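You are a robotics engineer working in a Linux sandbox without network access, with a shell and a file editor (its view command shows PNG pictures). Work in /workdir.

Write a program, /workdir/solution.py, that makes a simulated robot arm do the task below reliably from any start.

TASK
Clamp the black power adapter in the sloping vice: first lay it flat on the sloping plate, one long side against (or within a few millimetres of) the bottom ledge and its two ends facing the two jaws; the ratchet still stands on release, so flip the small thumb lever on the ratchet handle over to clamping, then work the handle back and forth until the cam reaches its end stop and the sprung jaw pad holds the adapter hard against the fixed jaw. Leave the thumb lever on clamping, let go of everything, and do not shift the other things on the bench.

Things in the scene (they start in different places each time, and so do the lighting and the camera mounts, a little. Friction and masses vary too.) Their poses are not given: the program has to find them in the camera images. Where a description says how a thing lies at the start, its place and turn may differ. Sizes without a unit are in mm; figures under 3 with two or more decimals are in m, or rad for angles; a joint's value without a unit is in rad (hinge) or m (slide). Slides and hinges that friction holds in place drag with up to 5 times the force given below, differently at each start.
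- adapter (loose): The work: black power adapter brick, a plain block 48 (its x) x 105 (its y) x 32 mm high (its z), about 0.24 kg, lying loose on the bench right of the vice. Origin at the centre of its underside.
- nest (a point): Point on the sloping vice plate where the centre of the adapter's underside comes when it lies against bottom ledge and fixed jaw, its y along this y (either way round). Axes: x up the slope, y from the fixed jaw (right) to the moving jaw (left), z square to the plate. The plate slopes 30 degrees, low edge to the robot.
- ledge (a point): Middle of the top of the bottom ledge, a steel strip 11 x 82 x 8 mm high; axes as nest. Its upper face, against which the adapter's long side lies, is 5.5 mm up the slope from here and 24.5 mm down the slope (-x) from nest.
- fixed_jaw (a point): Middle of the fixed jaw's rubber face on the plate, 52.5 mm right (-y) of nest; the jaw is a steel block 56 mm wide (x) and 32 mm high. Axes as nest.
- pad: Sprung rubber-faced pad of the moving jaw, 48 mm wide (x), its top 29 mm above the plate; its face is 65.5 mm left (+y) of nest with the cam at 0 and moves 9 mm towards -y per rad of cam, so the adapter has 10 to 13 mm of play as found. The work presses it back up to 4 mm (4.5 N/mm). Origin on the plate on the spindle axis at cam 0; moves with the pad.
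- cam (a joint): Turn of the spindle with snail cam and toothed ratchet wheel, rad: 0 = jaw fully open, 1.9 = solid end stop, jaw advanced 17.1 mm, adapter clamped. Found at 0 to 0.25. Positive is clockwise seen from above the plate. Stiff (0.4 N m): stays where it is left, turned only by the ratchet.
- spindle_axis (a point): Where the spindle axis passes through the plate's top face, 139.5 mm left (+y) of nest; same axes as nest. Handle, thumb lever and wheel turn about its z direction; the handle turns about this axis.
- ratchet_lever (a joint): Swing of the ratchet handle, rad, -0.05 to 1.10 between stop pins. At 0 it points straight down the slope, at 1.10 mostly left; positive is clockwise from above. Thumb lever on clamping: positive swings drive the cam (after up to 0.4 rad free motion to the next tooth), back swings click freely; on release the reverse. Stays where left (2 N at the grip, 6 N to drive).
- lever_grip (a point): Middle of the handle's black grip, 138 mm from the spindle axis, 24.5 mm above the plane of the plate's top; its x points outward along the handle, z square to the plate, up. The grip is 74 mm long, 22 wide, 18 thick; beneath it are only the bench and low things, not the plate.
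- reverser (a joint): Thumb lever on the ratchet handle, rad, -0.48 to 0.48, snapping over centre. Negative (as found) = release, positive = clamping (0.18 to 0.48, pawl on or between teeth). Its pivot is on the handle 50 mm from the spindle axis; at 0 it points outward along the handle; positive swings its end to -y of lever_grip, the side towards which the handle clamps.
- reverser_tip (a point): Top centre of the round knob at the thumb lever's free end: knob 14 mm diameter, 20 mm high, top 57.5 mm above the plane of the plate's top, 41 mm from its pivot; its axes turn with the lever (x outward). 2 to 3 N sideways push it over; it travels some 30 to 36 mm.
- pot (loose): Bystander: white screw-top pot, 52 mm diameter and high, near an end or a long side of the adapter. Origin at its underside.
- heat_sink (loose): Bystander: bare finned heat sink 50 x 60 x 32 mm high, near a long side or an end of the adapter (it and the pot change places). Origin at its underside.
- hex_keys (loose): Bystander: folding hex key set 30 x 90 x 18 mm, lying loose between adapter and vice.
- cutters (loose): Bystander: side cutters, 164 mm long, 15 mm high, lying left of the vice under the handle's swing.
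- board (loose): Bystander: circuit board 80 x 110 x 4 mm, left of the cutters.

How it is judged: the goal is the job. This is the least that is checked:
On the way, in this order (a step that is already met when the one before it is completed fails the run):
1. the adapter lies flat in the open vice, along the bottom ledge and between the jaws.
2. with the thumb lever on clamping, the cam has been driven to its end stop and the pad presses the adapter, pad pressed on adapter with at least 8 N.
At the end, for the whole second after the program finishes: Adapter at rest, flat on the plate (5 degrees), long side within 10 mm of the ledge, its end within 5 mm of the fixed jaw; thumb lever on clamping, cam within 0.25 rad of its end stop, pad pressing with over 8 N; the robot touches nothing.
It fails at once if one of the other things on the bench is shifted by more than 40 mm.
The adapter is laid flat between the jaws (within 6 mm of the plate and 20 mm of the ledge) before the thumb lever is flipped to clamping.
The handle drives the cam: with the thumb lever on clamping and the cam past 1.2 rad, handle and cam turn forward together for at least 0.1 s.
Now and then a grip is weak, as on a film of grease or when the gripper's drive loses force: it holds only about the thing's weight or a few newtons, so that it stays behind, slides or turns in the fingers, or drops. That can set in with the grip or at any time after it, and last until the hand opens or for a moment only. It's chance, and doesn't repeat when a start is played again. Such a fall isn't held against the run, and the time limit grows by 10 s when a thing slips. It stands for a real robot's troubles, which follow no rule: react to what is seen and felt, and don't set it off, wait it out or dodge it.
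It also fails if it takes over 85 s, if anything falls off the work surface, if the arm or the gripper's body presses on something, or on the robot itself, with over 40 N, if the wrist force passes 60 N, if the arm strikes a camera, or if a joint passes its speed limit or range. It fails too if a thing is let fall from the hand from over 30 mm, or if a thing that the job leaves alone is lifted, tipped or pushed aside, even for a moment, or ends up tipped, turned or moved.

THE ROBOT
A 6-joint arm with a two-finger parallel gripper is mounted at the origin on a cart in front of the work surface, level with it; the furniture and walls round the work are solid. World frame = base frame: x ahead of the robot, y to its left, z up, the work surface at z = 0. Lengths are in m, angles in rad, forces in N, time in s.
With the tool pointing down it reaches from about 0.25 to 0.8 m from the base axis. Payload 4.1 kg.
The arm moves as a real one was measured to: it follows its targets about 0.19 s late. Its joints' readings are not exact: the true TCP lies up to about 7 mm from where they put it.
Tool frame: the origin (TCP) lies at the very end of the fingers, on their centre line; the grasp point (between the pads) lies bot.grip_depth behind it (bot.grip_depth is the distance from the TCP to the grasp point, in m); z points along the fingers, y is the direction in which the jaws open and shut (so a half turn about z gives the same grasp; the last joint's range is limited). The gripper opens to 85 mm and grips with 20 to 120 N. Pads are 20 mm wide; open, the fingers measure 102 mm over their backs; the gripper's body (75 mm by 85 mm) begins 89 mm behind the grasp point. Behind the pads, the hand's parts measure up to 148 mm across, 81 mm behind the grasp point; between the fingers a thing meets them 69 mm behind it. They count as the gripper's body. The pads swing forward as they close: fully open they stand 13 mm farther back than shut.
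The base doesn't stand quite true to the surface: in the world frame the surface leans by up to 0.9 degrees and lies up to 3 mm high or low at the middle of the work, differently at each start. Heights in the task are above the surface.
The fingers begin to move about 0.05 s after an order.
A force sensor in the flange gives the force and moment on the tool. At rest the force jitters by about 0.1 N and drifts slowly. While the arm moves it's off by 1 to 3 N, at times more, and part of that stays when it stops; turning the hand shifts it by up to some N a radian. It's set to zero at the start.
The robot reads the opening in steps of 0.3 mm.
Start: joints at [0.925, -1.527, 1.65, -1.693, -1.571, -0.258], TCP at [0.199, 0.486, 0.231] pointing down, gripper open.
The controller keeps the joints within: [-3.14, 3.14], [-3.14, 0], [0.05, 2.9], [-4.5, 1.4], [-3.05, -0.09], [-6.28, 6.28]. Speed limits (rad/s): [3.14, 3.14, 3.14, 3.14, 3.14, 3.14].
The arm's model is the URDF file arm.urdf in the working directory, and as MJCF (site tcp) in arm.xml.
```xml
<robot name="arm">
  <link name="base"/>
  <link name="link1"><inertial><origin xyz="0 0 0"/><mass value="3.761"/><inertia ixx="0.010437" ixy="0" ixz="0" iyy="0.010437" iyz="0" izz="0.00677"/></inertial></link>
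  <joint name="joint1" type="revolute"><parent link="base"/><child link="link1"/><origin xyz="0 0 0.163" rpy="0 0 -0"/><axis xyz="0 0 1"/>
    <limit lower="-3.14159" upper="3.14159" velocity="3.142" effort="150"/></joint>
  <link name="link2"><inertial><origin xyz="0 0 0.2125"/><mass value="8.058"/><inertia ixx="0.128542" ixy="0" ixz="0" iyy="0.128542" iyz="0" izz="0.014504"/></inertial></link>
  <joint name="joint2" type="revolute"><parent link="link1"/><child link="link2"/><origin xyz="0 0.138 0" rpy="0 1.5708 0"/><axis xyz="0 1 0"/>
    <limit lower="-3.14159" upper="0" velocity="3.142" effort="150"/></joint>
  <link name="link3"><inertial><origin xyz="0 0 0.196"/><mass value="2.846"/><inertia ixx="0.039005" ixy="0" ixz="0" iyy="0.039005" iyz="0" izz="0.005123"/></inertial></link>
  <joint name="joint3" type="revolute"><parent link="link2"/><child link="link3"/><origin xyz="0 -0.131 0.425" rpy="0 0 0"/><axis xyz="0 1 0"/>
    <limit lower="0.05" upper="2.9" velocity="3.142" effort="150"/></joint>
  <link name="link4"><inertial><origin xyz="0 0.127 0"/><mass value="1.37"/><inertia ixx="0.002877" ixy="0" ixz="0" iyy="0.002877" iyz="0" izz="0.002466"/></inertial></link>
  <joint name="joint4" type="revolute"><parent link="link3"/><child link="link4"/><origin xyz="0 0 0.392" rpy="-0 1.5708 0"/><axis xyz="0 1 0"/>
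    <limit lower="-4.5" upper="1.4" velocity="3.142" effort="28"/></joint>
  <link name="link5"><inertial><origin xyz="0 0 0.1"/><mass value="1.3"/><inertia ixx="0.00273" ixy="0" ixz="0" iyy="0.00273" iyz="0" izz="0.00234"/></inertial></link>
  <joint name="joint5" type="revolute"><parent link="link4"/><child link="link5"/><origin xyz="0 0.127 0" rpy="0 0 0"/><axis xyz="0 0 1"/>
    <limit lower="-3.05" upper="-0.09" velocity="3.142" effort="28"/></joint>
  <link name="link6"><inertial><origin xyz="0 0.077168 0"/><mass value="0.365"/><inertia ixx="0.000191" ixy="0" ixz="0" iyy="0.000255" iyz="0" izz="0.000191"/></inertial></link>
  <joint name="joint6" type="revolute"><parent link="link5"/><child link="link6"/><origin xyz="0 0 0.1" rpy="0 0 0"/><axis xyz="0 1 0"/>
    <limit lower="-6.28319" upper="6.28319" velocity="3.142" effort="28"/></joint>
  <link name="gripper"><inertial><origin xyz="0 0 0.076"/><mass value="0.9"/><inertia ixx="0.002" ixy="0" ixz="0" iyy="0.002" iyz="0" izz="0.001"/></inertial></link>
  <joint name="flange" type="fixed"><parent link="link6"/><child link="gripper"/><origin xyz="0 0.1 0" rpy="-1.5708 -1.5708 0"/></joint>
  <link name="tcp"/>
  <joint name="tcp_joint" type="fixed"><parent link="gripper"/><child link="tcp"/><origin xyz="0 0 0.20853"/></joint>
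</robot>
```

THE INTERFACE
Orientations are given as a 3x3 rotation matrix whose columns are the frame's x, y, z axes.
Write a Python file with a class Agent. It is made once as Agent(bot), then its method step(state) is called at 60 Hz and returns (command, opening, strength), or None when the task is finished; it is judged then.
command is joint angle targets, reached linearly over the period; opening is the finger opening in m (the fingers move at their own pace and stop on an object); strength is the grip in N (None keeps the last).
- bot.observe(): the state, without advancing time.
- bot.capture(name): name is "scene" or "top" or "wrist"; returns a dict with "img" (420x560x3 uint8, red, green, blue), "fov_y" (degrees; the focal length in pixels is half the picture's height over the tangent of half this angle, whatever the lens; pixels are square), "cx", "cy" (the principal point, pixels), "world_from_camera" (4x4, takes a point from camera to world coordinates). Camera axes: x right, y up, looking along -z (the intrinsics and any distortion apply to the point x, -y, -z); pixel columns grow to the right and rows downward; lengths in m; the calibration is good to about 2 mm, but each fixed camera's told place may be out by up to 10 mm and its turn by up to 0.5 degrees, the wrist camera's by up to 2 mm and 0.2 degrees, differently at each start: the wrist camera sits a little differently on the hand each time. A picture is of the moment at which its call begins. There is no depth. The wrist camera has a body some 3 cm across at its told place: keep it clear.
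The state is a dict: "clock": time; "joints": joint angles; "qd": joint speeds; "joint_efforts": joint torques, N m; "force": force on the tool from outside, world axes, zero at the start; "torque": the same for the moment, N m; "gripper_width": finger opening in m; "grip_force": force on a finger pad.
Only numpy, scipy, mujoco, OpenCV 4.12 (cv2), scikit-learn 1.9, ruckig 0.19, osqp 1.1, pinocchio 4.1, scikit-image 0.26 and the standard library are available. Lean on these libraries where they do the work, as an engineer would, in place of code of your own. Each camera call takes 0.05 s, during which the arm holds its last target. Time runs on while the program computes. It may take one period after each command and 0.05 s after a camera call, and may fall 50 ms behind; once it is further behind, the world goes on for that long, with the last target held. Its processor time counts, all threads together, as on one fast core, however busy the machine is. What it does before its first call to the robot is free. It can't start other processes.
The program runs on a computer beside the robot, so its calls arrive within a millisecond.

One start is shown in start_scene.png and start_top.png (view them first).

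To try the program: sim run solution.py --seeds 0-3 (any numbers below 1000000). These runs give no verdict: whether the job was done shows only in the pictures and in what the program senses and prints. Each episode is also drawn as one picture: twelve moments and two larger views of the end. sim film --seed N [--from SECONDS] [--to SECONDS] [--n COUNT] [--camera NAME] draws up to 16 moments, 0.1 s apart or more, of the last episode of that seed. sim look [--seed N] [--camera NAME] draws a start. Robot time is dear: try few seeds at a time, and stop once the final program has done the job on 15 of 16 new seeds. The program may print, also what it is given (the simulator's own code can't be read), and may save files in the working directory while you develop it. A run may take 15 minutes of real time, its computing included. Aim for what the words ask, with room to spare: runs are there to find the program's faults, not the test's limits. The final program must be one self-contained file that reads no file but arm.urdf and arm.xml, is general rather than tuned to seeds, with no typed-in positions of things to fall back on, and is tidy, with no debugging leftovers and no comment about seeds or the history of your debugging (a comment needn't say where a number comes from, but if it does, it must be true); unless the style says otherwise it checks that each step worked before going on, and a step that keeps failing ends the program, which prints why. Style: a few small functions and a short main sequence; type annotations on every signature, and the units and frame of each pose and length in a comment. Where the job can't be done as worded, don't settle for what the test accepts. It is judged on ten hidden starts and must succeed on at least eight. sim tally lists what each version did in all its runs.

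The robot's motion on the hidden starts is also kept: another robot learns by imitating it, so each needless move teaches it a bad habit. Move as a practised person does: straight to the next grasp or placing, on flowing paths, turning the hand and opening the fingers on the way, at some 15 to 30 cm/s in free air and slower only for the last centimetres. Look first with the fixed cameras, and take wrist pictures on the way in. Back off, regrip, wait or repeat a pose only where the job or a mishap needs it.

View /workdir/start_scene.png

View /workdir/start_top.png

```bash
cd /workdir; ls -la; cat arm.xml; sim --help; nproc
```

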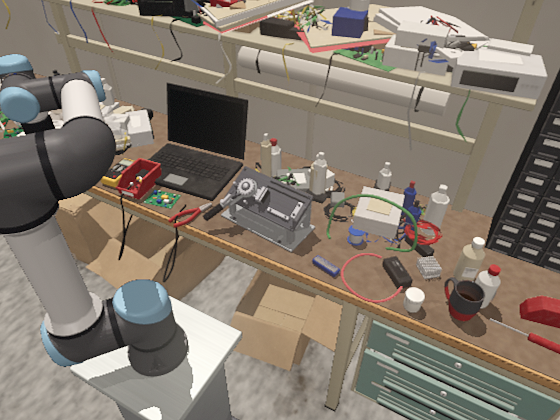

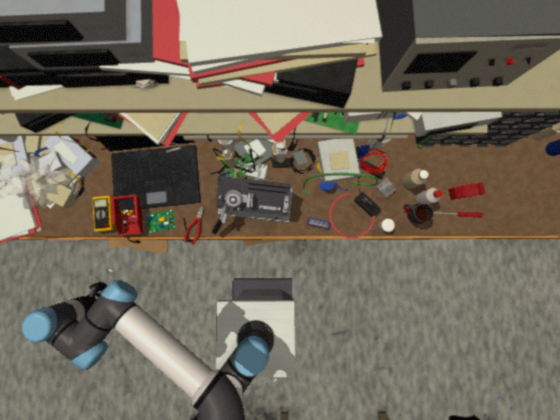

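```text
total 748
drwxr-xr-x  3 agent agent   4096 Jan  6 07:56 .
drwxr-xr-x 23 root  root    4096 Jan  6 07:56 ..
-rw-r--r--  1 agent agent   2854 Jan  1  1970 arm.urdf
-rw-r--r--  1 agent agent   1909 Jan  1  1970 arm.xml
drwxr-xr-x  2 agent agent   4096 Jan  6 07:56 pics
-rw-r--r--  1 agent agent 384420 Jan  1  1970 start_scene.png
-rw-r--r--  1 agent agent 359570 Jan  1  1970 start_top.png
<mujoco model="arm">
  <compiler angle="radian" eulerseq="XYZ"/>
  <worldbody>
    <body name="link1" pos="0 0 0.163" euler="0 0 -0">
      <joint name="joint1" axis="0 0 1" range="-3.14159 3.14159" armature="2.92"/>
      <inertial pos="0 0 0" mass="3.761" fullinertia="0.010437 0.010437 0.00677 0 0 0"/>
      <body name="link2" pos="0 0.138 0" euler="0 1.5708 0">
        <joint name="joint2" axis="0 1 0" range="-3.14159 0" armature="2.92"/>
        <inertial pos="0 0 0.2125" mass="8.058" fullinertia="0.128542 0.128542 0.014504 0 0 0"/>
        <body name="link3" pos="0 -0.131 0.425" euler="0 0 0">
          <joint name="joint3" axis="0 1 0" range="0.05 2.9" armature="2.59"/>
          <inertial pos="0 0 0.196" mass="2.846" fullinertia="0.039005 0.039005 0.005123 0 0 0"/>
          <body name="link4" pos="0 0 0.392" euler="-0 1.5708 0">
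            <joint name="joint4" axis="0 1 0" range="-4.5 1.4" armature="0.303"/>
            <inertial pos="0 0.127 0" mass="1.37" fullinertia="0.002877 0.002877 0.002466 0 0 0"/>
            <body name="link5" pos="0 0.127 0" euler="0 0 0">
              <joint name="joint5" axis="0 0 1" range="-3.05 -0.09" armature="0.298"/>
              <inertial pos="0 0 0.1" mass="1.3" fullinertia="0.00273 0.00273 0.00234 0 0 0"/>
              <body name="link6" pos="0 0 0.1" euler="0 0 0">
                <joint name="joint6" axis="0 1 0" range="-6.28319 6.28319" armature="0.292"/>
                <inertial pos="0 0.077168 0" mass="0.365" fullinertia="0.000191 0.000255 0.000191 0 0 0"/>
                <body name="gripper" pos="0 0.1 0" euler="-1.5708 -1.5708 0">
                  <inertial pos="0 0 0.076" mass="0.9" diaginertia="0.002 0.002 0.001"/>
                  <site name="tcp" pos="0 0 0.20853"/>
                </body>
              </body>
            </body>
          </body>
        </body>
      </body>
    </body>
  </worldbody>
</mujoco>usage: sim [-h] {run,look,film,tally} ...

positional arguments:
  {run,look,film,tally}

options:
  -h, --help            show this help message and exit
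4
```

```bash
cd /workdir; for c in run look film tally; do sim $c --help; done; sim look --seed 1; sim look --seed 1 --camera wrist; ls pics; python -c "import mujoco;print(mujoco.__version__)"; python -c "import matplotlib"; python -c "import PIL"
```

```bash
cd /workdir; mkdir -p dev; python -c "
import cv2
a=cv2.imread('start_scene.png');b=cv2.imread('start_top.png')
cv2.imwrite('dev/a.png',cv2.resize(a[150:330,180:460],None,fx=5,fy=5,interpolation=cv2.INTER_CUBIC))
cv2.imwrite('dev/b.png',cv2.resize(b[140:260,180:440],None,fx=6,fy=6,interpolation=cv2.INTER_CUBIC))"
```

View /workdir/dev/a.png

View /workdir/dev/b.png

```text
usage: sim run [-h] [--seeds SEEDS] [--film] program

positional arguments:
  program

options:
  -h, --help     show this help message and exit
  --seeds SEEDS
  --film
usage: sim look [-h] [--seed SEED] [--camera CAMERA]

options:
  -h, --help       show this help message and exit
  --seed SEED
  --camera CAMERA
usage: sim film [-h] [--seed SEED] [--from START] [--to STOP] [--n N]
                [--camera CAMERA]

options:
  -h, --help       show this help message and exit
  --seed SEED
  --from START
  --to STOP
  --n N
  --camera CAMERA
usage: sim tally [-h] [program]

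positional arguments:
  program

options:
  -h, --help  show this help message and exit
picture: /workdir/pics/look_1.png
picture: /workdir/pics/look_2.png
look_1.png
look_2.png
3.10.0
Traceback (most recent call last):
  File "<string>", line 1, in <module>
    import matplotlib
ModuleNotFoundError: No module named 'matplotlib'
```

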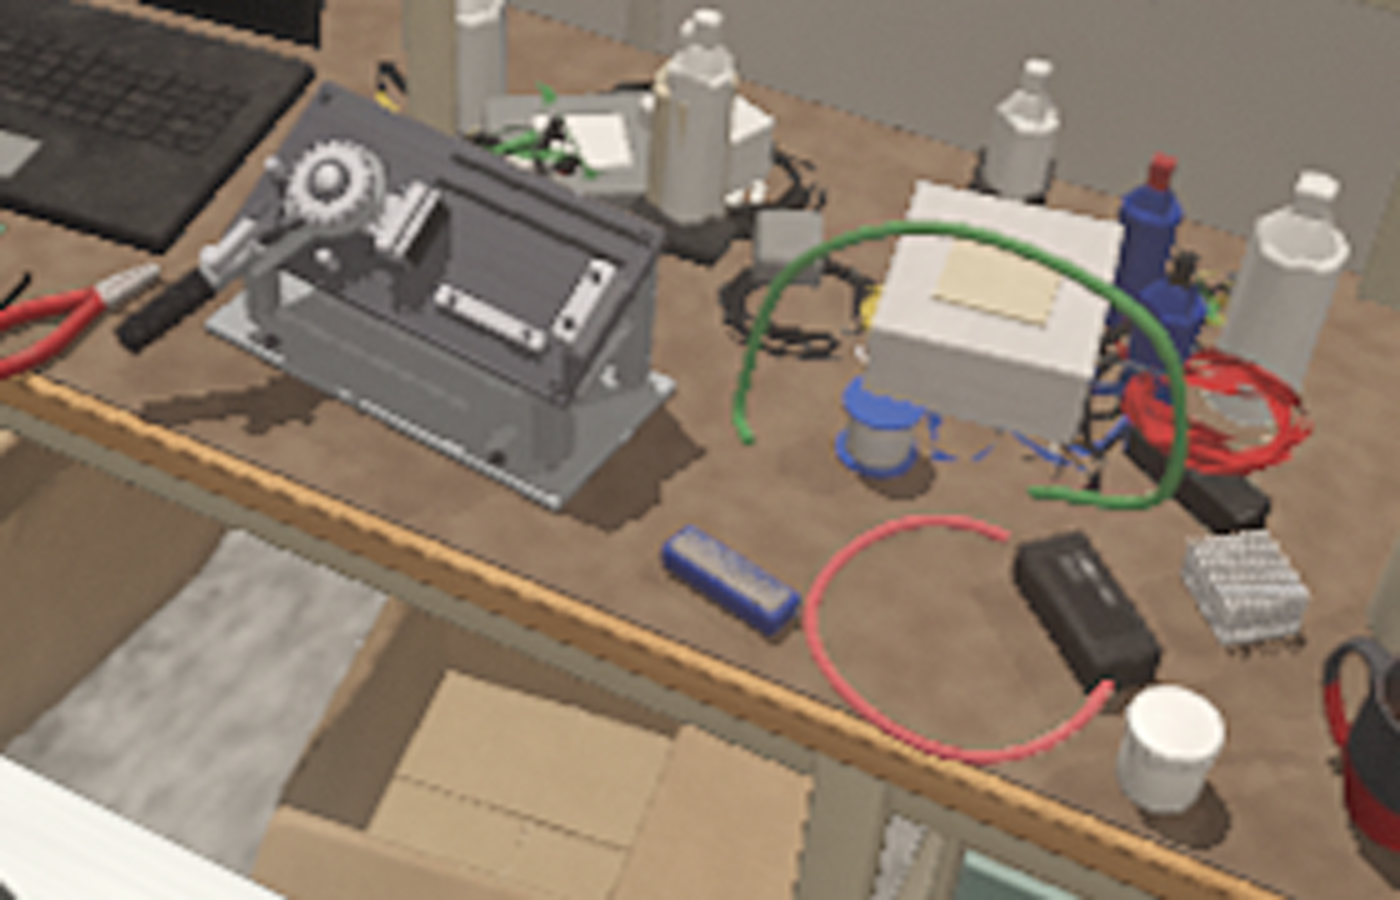

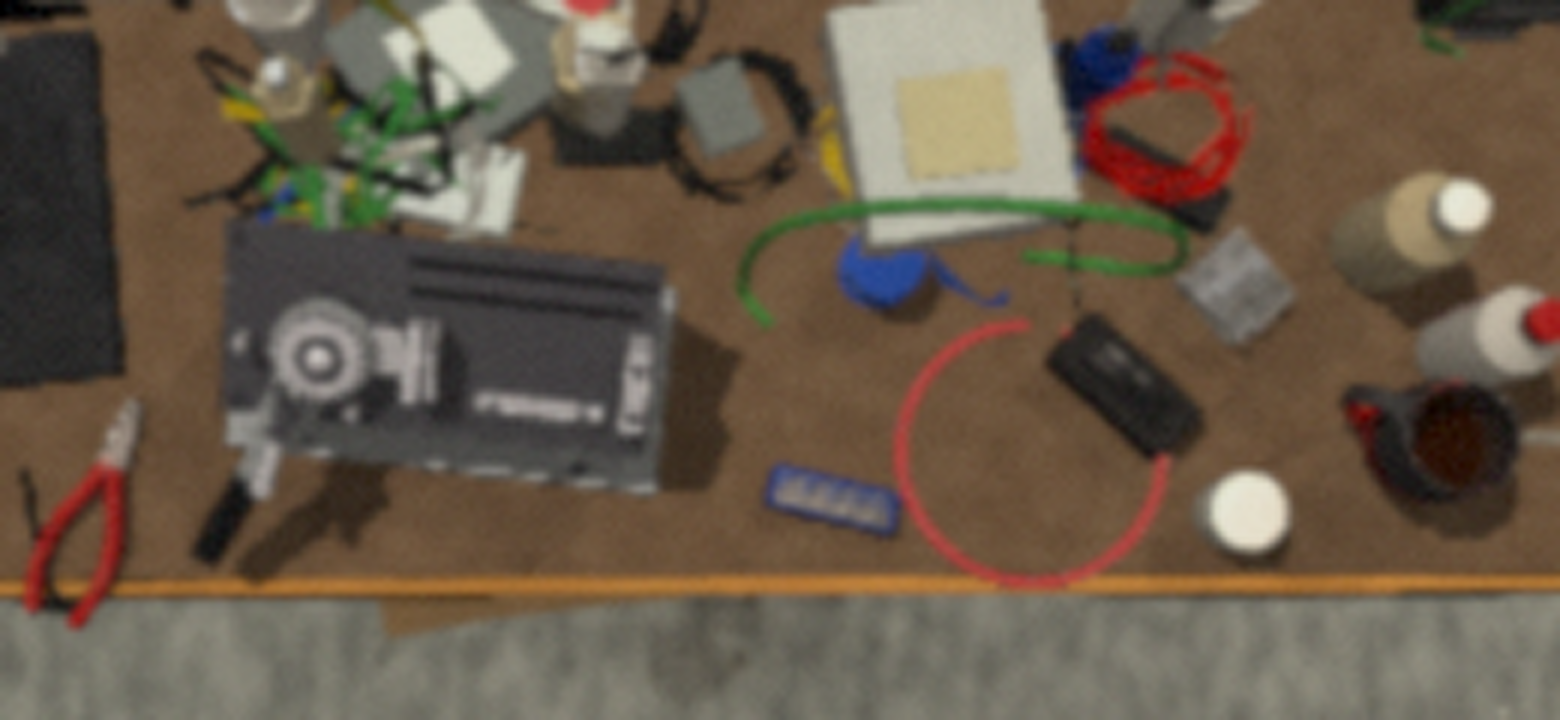

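```bash
cd /workdir; cat > dev/cap.py <<'E'
import numpy as np, pickle, os, time
class Agent:
    def __init__(s,bot):
        s.bot=bot
        d={n:bot.capture(n) for n in ("scene","top","wrist")}
        d['state']=bot.observe(); d['gd']=bot.grip_depth
        i=0
        while os.path.exists(f'dev/cap{i}.pkl'): i+=1
        pickle.dump(d,open(f'dev/cap{i}.pkl','wb'))
        print(i,[a for a in dir(bot) if a[0]!='_'],bot.grip_depth)
        if i<2:
          for n in ("scene","top","wrist"): print(n,{k:v for k,v in d[n].items() if k!='img'})
          print(d['state'])
    def step(s,st): return None
E
sim run dev/cap.py --seeds 0-7; ls dev pics
```

View /workdir/pics/look_2.png

```text
seed 0: ran (1.45 s)
  peaks (forces smoothed over 0.04 s; joint_speed as a share of its limit): {'wrist_N': 0.02, 'joint_speed': 0.0}
  printed:
    3 ['Unreachable', 'capture', 'grip_depth', 'observe'] 0.0188
seed 1: ran (1.45 s)
  peaks (forces smoothed over 0.04 s; joint_speed as a share of its limit): {'wrist_N': 0.02, 'joint_speed': 0.0}
  printed:
    0 ['Unreachable', 'capture', 'grip_depth', 'observe'] 0.0188
    scene {'fov_y': 51.99510121652588, 'cx': 285.9380858024181, 'cy': 214.81216365463888, 'world_from_camera': array([[ 0.44265116,  0.60380318, -0.66293413, -0.36453513],
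           [-0.89663702,  0.28972035, -0.33481961, -0.54460091],
           [-0.01009964,  0.74261958,  0.66963734,  1.02116291],
           [ 0.        ,  0.        ,  0.        ,  1.        ]])}
    top {'fov_y': 63.090945955493986, 'cx': 276.6857643439834, 'cy': 207.52558530799615, 'world_from_camera': array([[-0.01906343,  0.99686444, -0.0767976 ,  0.4063507 ],
           [-0.99981268, -0.01874998,  0.00480055, -0.08504456],
           [ 0.00334554,  0.07687473,  0.99703515,  1.40026463],
           [ 0.        ,  0.        ,  0.        ,  1.        ]])}
    wrist {'fov_y': 57.113985564225445, 'cx': 283.85408281507546, 'cy': 210.03485106139127, 'world_from_camera': array([[ 9.25885375e-01,  3.65024191e-01,  9.74351664e-02,
             2.48378096e-01],
           [-3.77804526e-01,  8.94639112e-01,  2.38504925e-01,
             5.48783337e-01],
           [-1.09243285e-04, -2.57639669e-01,  9.66241061e-01,
             4.19795787e-01],
           [ 0.00000000e+00,  0.00000000e+00,  0.00000000e+00,
             1.00000000e+00]])}
    {'clock': 0.15, 'joints': array([ 0.9249  , -1.527108,  1.649604, -1.6932  , -1.5708  , -0.258096]), 'qd': array([-0.00076167,  0.00046143,  0.00052912, -0.00245776, -0.00065439,
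           -0.00010645]), 'joint_efforts': array([-3.26695256e-01, -2.45248445e+01, -2.30068755e+01, -2.51600480e+00,
            2.03842543e-02, -4.88719239e-02]), 'force': array([ 0.0950444 , -0.00473501, -0.0011283 ]), 'torque': array([-0.00224752, -0.00829657,  0.01643478]), 'grip_force': 0.0, 'gripper_width': 0.08534699999999999}
seed 2: ran (1.45 s)
  peaks (forces smoothed over 0.04 s; joint_speed as a share of its limit): {'wrist_N': 0.02, 'joint_speed': 0.0}
  printed:
    1 ['Unreachable', 'capture', 'grip_depth', 'observe'] 0.0188
    scene {'fov_y': 51.99510121652588, 'cx': 285.9380858024181, 'cy': 214.81216365463888, 'world_from_camera': array([[ 0.44361475,  0.59663327, -0.66875608, -0.40367005],
           [-0.89616186,  0.28698585, -0.3384273 , -0.57259131],
           [-0.00999346,  0.74944504,  0.66199114,  1.00753485],
           [ 0.        ,  0.        ,  0.        ,  1.        ]])}
    top {'fov_y': 63.090945955493986, 'cx': 276.6857643439834, 'cy': 207.52558530799615, 'world_from_camera': array([[-0.02988976,  0.99296978, -0.11453215,  0.37497002],
           [-0.99939785, -0.03170842, -0.01408984, -0.11053017],
           [-0.01762241,  0.11404205,  0.99331962,  1.43099975],
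           [ 0.        ,  0.        ,  0.        ,  1.        ]])}
    wrist {'fov_y': 57.113985564225445, 'cx': 283.85408281507546, 'cy': 210.03485106139127, 'world_from_camera': array([[ 9.25885414e-01,  3.65024132e-01,  9.74350182e-02,
             2.48378054e-01],
           [-3.77804431e-01,  8.94639154e-01,  2.38504919e-01,
             5.48781627e-01],
           [-1.09131063e-04, -2.57639607e-01,  9.66241078e-01,
             4.19797615e-01],
           [ 0.00000000e+00,  0.00000000e+00,  0.00000000e+00,
             1.00000000e+00]])}
    {'clock': 0.15, 'joints': array([ 0.924912, -1.527108,  1.649616, -1.693212, -1.5708  , -0.258108]), 'qd': array([ 4.08872667e-03,  4.69744756e-04, -4.39850838e-03,  3.23537137e-03,
           -7.57077803e-05,  8.67519736e-04]), 'joint_efforts': array([-2.68448417e-02, -2.52765453e+01, -2.30856847e+01, -2.50301114e+00,
            3.38020575e-02,  2.77907877e-04]), 'force': array([-0.07575372,  0.00414715,  0.070618  ]), 'torque': array([-0.00715616, -0.01899977,  0.00987015]), 'grip_force': 0.0, 'gripper_width': 0.08534699999999999}
seed 3: ran (1.45 s)
  peaks (forces smoothed over 0.04 s; joint_speed as a share of its limit): {'wrist_N': 0.01, 'joint_speed': 0.0}
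  printed:
    2 ['Unreachable', 'capture', 'grip_depth', 'observe'] 0.0188
seed 4: ran (1.45 s)
  peaks (forces smoothed over 0.04 s; joint_speed as a share of its limit): {'wrist_N': 0.03, 'joint_speed': 0.0}
  printed:
    6 ['Unreachable', 'capture', 'grip_depth', 'observe'] 0.0188
seed 5: ran (1.45 s)
  peaks (forces smoothed over 0.04 s; joint_speed as a share of its limit): {'wrist_N': 0.02, 'joint_speed': 0.0}
  printed:
    4 ['Unreachable', 'capture', 'grip_depth', 'observe'] 0.0188
seed 6: ran (1.45 s)
  peaks (forces smoothed over 0.04 s; joint_speed as a share of its limit): {'wrist_N': 0.03, 'joint_speed': 0.0}
  printed:
    5 ['Unreachable', 'capture', 'grip_depth', 'observe'] 0.0188
seed 7: ran (1.45 s)
  peaks (forces smoothed over 0.04 s; joint_speed as a share of its limit): {'wrist_N': 0.03, 'joint_speed': 0.0}
  printed:
    7 ['Unreachable', 'capture', 'grip_depth', 'observe'] 0.0188
8 run
dev:
a.png
b.png
cap.py
cap0.pkl
cap1.pkl
cap2.pkl
cap3.pkl
cap4.pkl
cap5.pkl
cap6.pkl
cap7.pkl

pics:
look_1.png
look_2.png
```

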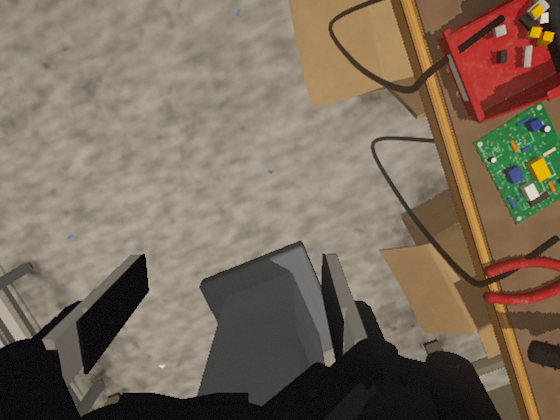

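```bash
cd /workdir; cat > dev/u.py <<'E'
import numpy as np, cv2, pickle, mujoco
def K(c): return 210/np.tan(np.radians(c['fov_y'])/2)
def proj(c,P):
    T=c['world_from_camera']; p=(np.asarray(P)-T[:3,3])@T[:3,:3]; f=K(c)
    return np.stack([c['cx']+f*p[...,0]/-p[...,2], c['cy']-f*p[...,1]/-p[...,2]],-1)
def ray(c,uv):
    T=c['world_from_camera'];f=K(c)
    d=T[:3,:3]@np.array([(uv[0]-c['cx'])/f,-(uv[1]-c['cy'])/f,-1]); return T[:3,3],d/np.linalg.norm(d)
def ortho(c,z,x=(0.25,0.7),y=(-0.75,0.35),r=0.001):
    X,Y=np.meshgrid(np.arange(x[1],x[0],-r),np.arange(y[1],y[0],-r),indexing='ij')
    uv=proj(c,np.stack([X,Y,X*0+z],-1)).astype(np.float32)
    return cv2.remap(c['img'],uv[...,0],uv[...,1],cv2.INTER_CUBIC)
def save(n,i): cv2.imwrite(n,np.ascontiguousarray(i[...,::-1]))
M=mujoco.MjModel.from_xml_path('/workdir/arm.xml');D=mujoco.MjData(M)
def fk(q):
    D.qpos[:]=q;mujoco.mj_kinematics(M,D);T=np.eye(4);T[:3,3]=D.site_xpos[0];T[:3,:3]=D.site_xmat[0].reshape(3,3);return T
E
cat > dev/v.py <<'E'
from u import *
np.set_printoptions(precision=4,suppress=True)
ds=[pickle.load(open(f'cap{i}.pkl','rb')) for i in range(8)]
for n in('top','scene'):
  ims=[ortho(d[n],0.03,r=0.00125) for d in ds]
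  save(n+'.png',np.vstack([np.hstack(ims[i:i+2]) for i in range(0,8,2)]))
for d in ds[:3]:
  T=fk(d['state']['joints']);print(T);print(np.linalg.inv(T)@d['wrist']['world_from_camera'])
E
cd dev; python v.py
```

View /workdir/dev/top.png

View /workdir/dev/scene.png

```text
[[ 0.3781  0.9257 -0.0001  0.1985]
 [ 0.9257 -0.3781 -0.0001  0.486 ]
 [-0.0001 -0.     -1.      0.2312]
 [ 0.      0.      0.      1.    ]]
[[ 0.0004  0.9663  0.2575  0.077 ]
 [ 1.     -0.0004 -0.      0.0224]
 [ 0.0001  0.2575 -0.9663 -0.1886]
 [ 0.      0.      0.      1.    ]]
[[ 0.3781  0.9258 -0.0001  0.1985]
 [ 0.9258 -0.3781 -0.0001  0.486 ]
 [-0.0001 -0.     -1.      0.2311]
 [ 0.      0.      0.      1.    ]]
[[ 0.0003  0.9663  0.2575  0.077 ]
 [ 1.     -0.0004 -0.      0.0224]
 [ 0.0001  0.2575 -0.9663 -0.1887]
 [ 0.      0.      0.      1.    ]]
[[ 0.3781  0.9258 -0.0001  0.1985]
 [ 0.9258 -0.3781 -0.0001  0.486 ]
 [-0.0001 -0.     -1.      0.2311]
 [ 0.      0.      0.      1.    ]]
[[ 0.0003  0.9663  0.2575  0.0769]
 [ 1.     -0.0004 -0.      0.0224]
 [ 0.0001  0.2575 -0.9663 -0.1887]
 [ 0.      0.      0.      1.    ]]
```

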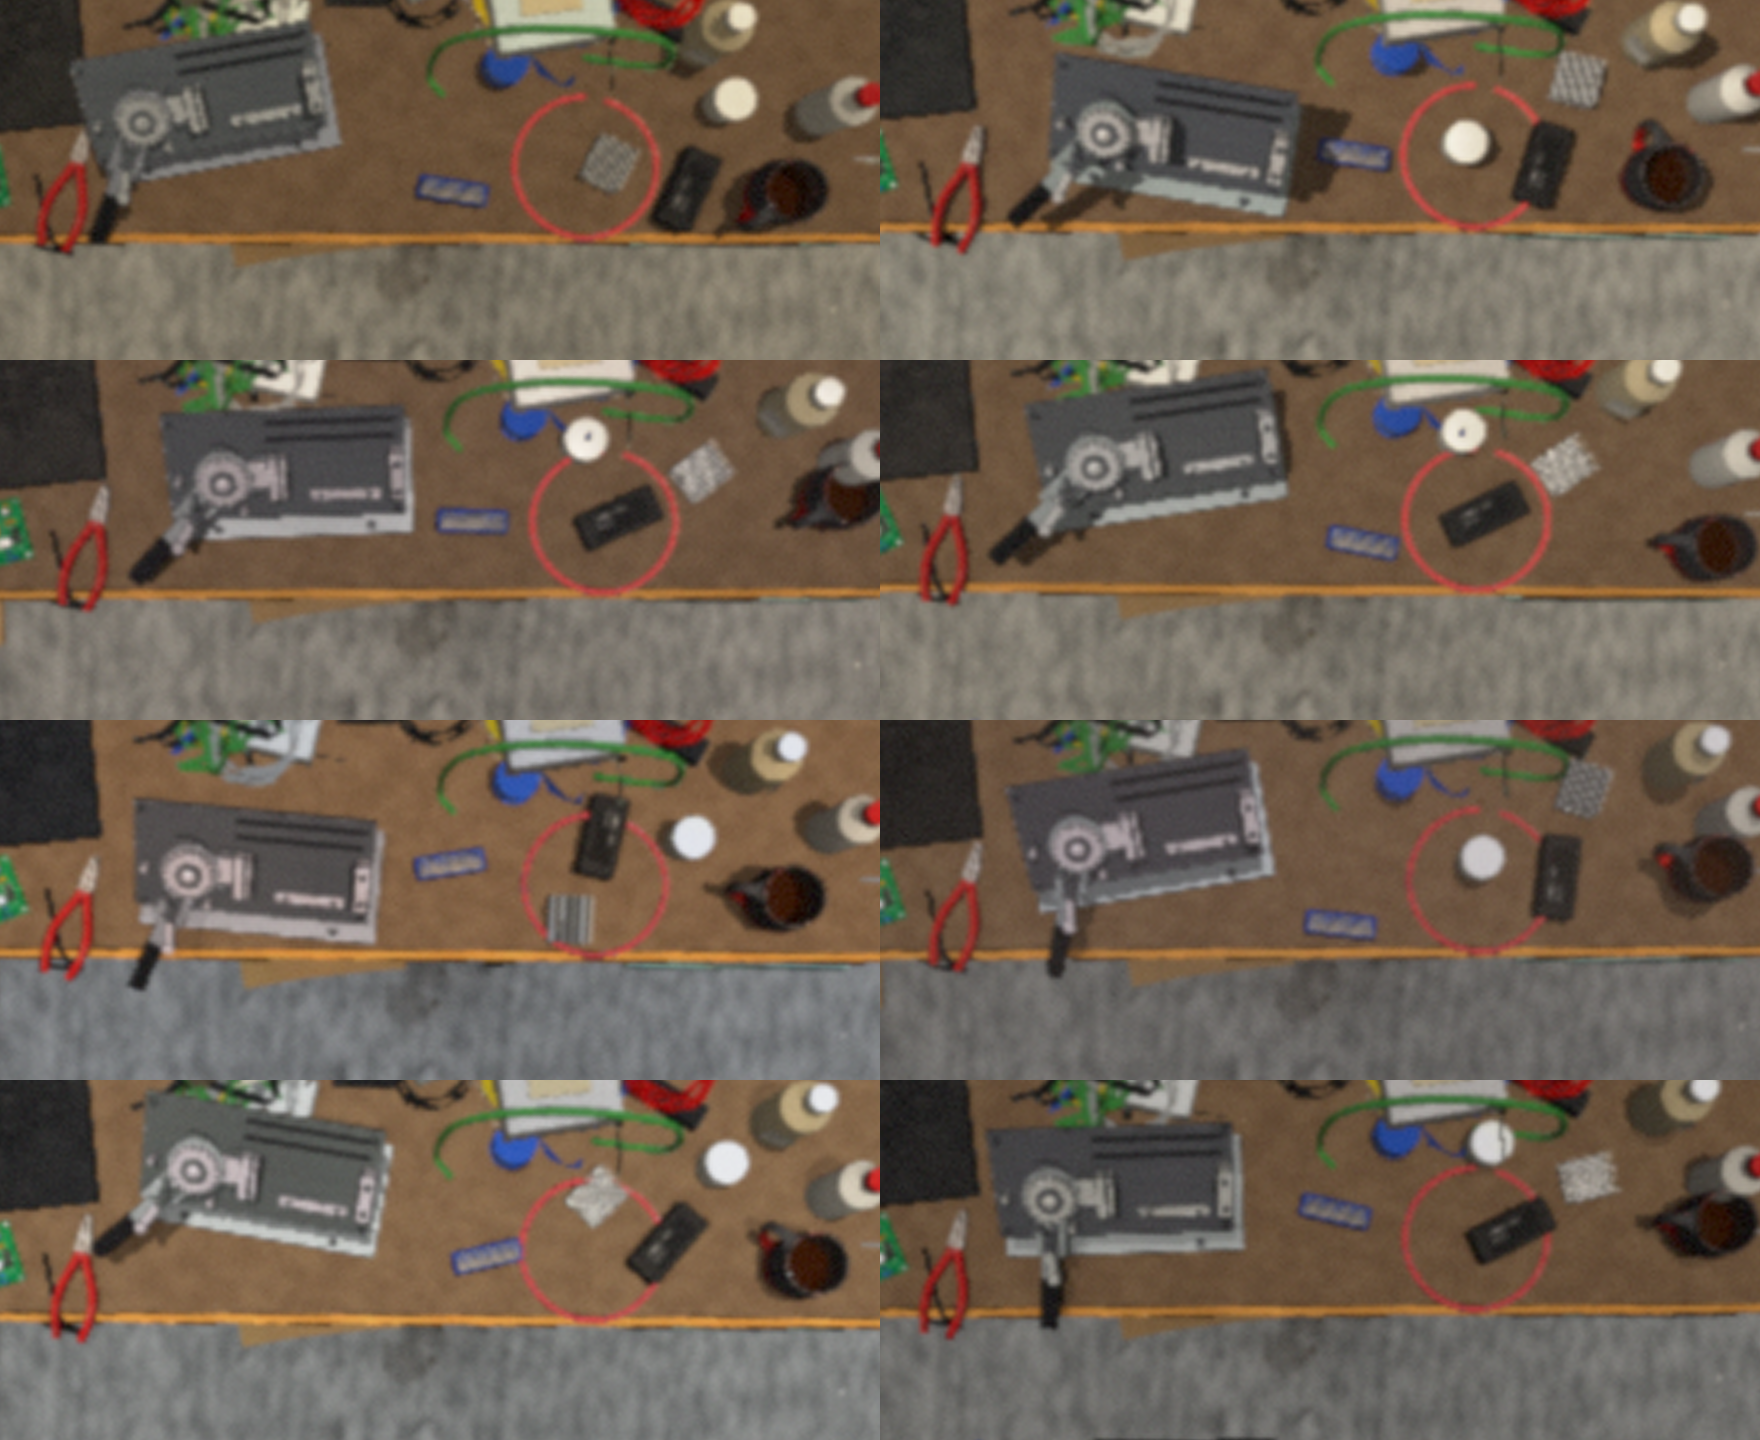

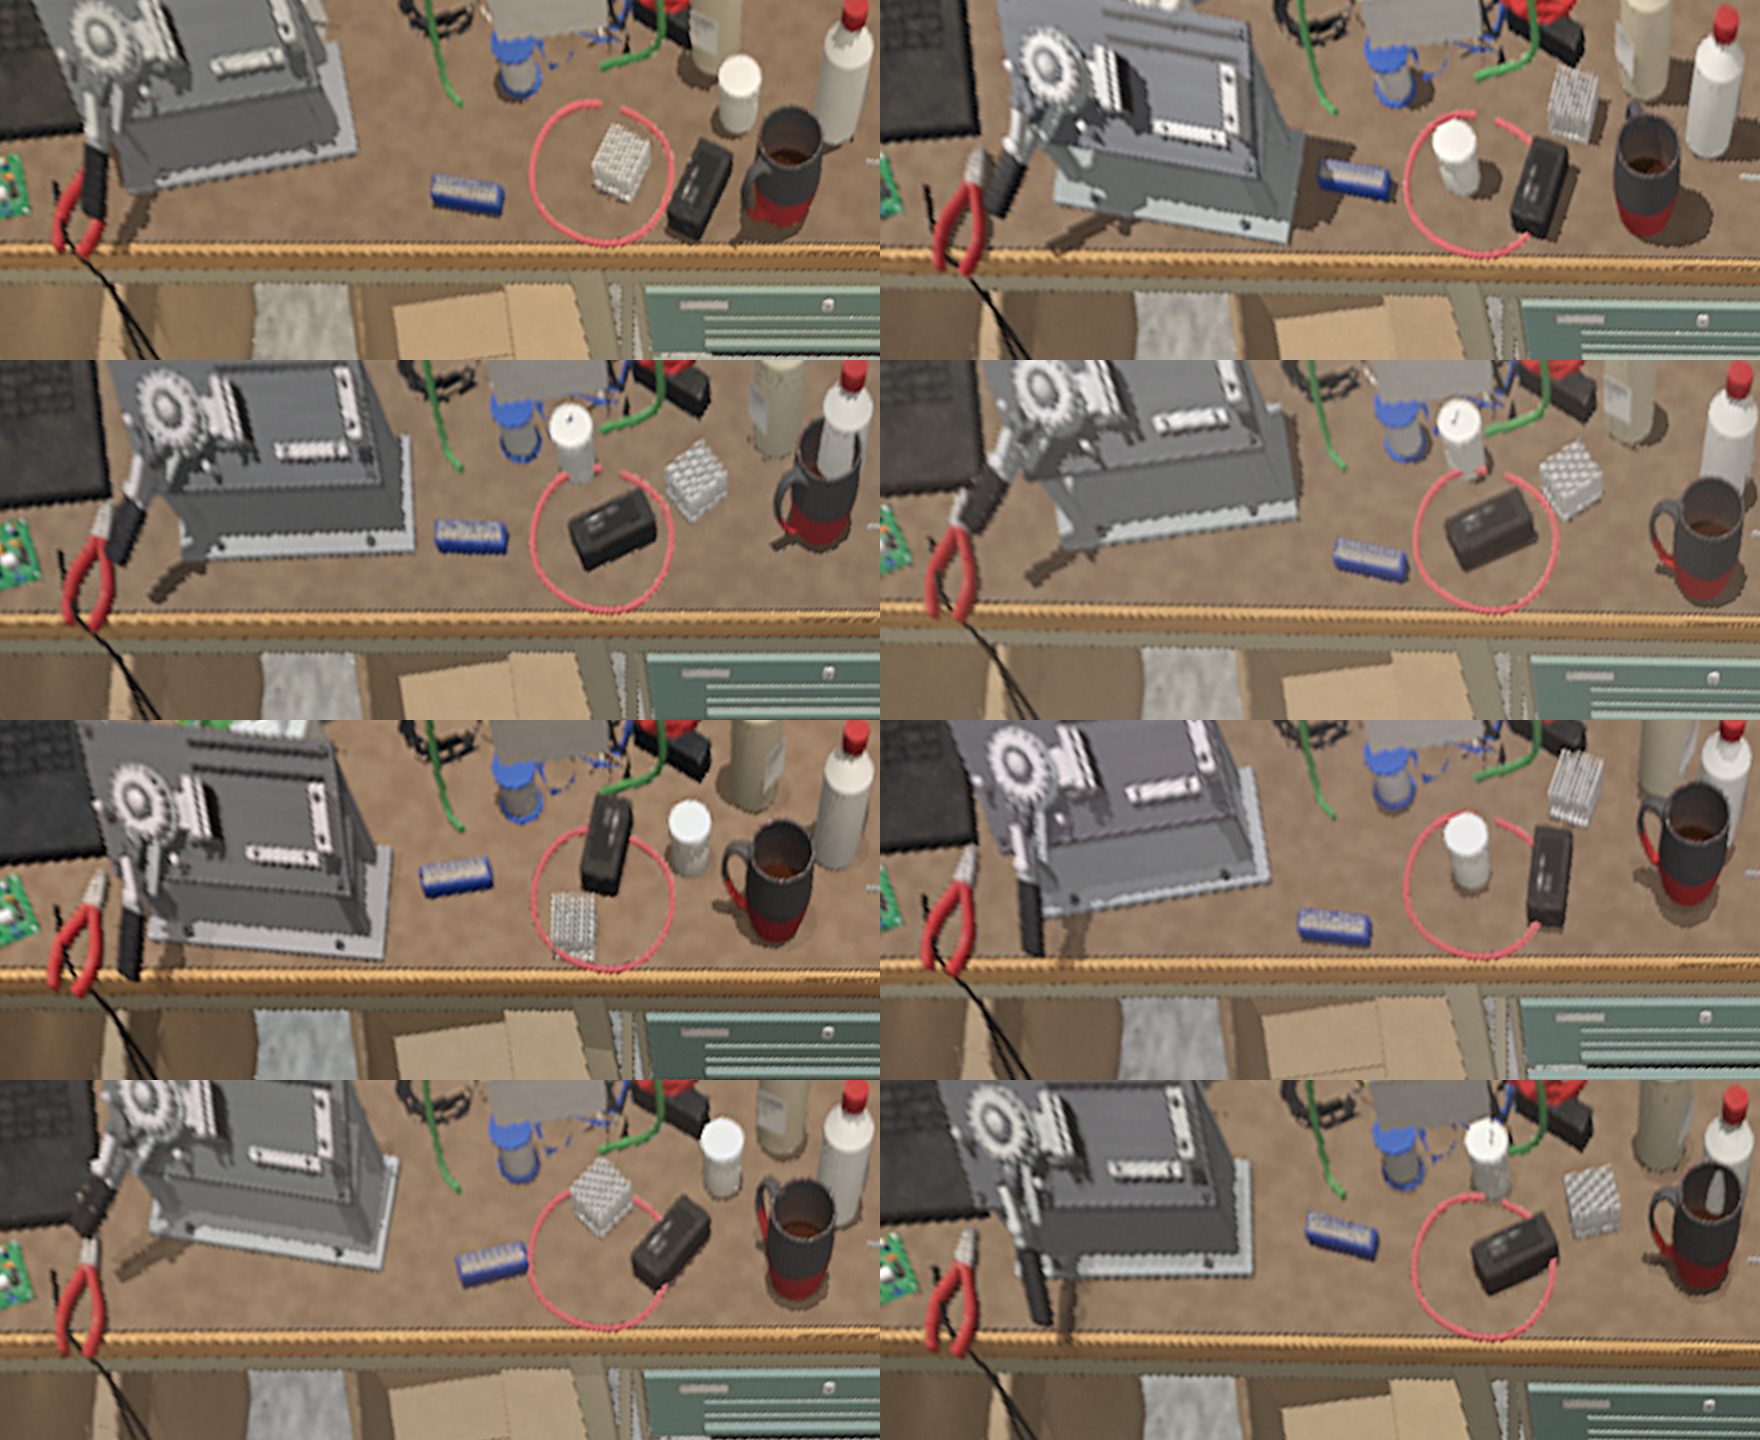

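```bash
cd /workdir/dev; cat > v.py <<'E'
from u import *
d=pickle.load(open('cap1.pkl','rb'))
save('a.png',cv2.resize(d['scene']['img'],None,fx=3,fy=3,interpolation=cv2.INTER_CUBIC))
save('b.png',cv2.resize(d['top']['img'],None,fx=3,fy=3,interpolation=cv2.INTER_CUBIC))
E
python v.py
```

View /workdir/dev/a.png

View /workdir/dev/b.png

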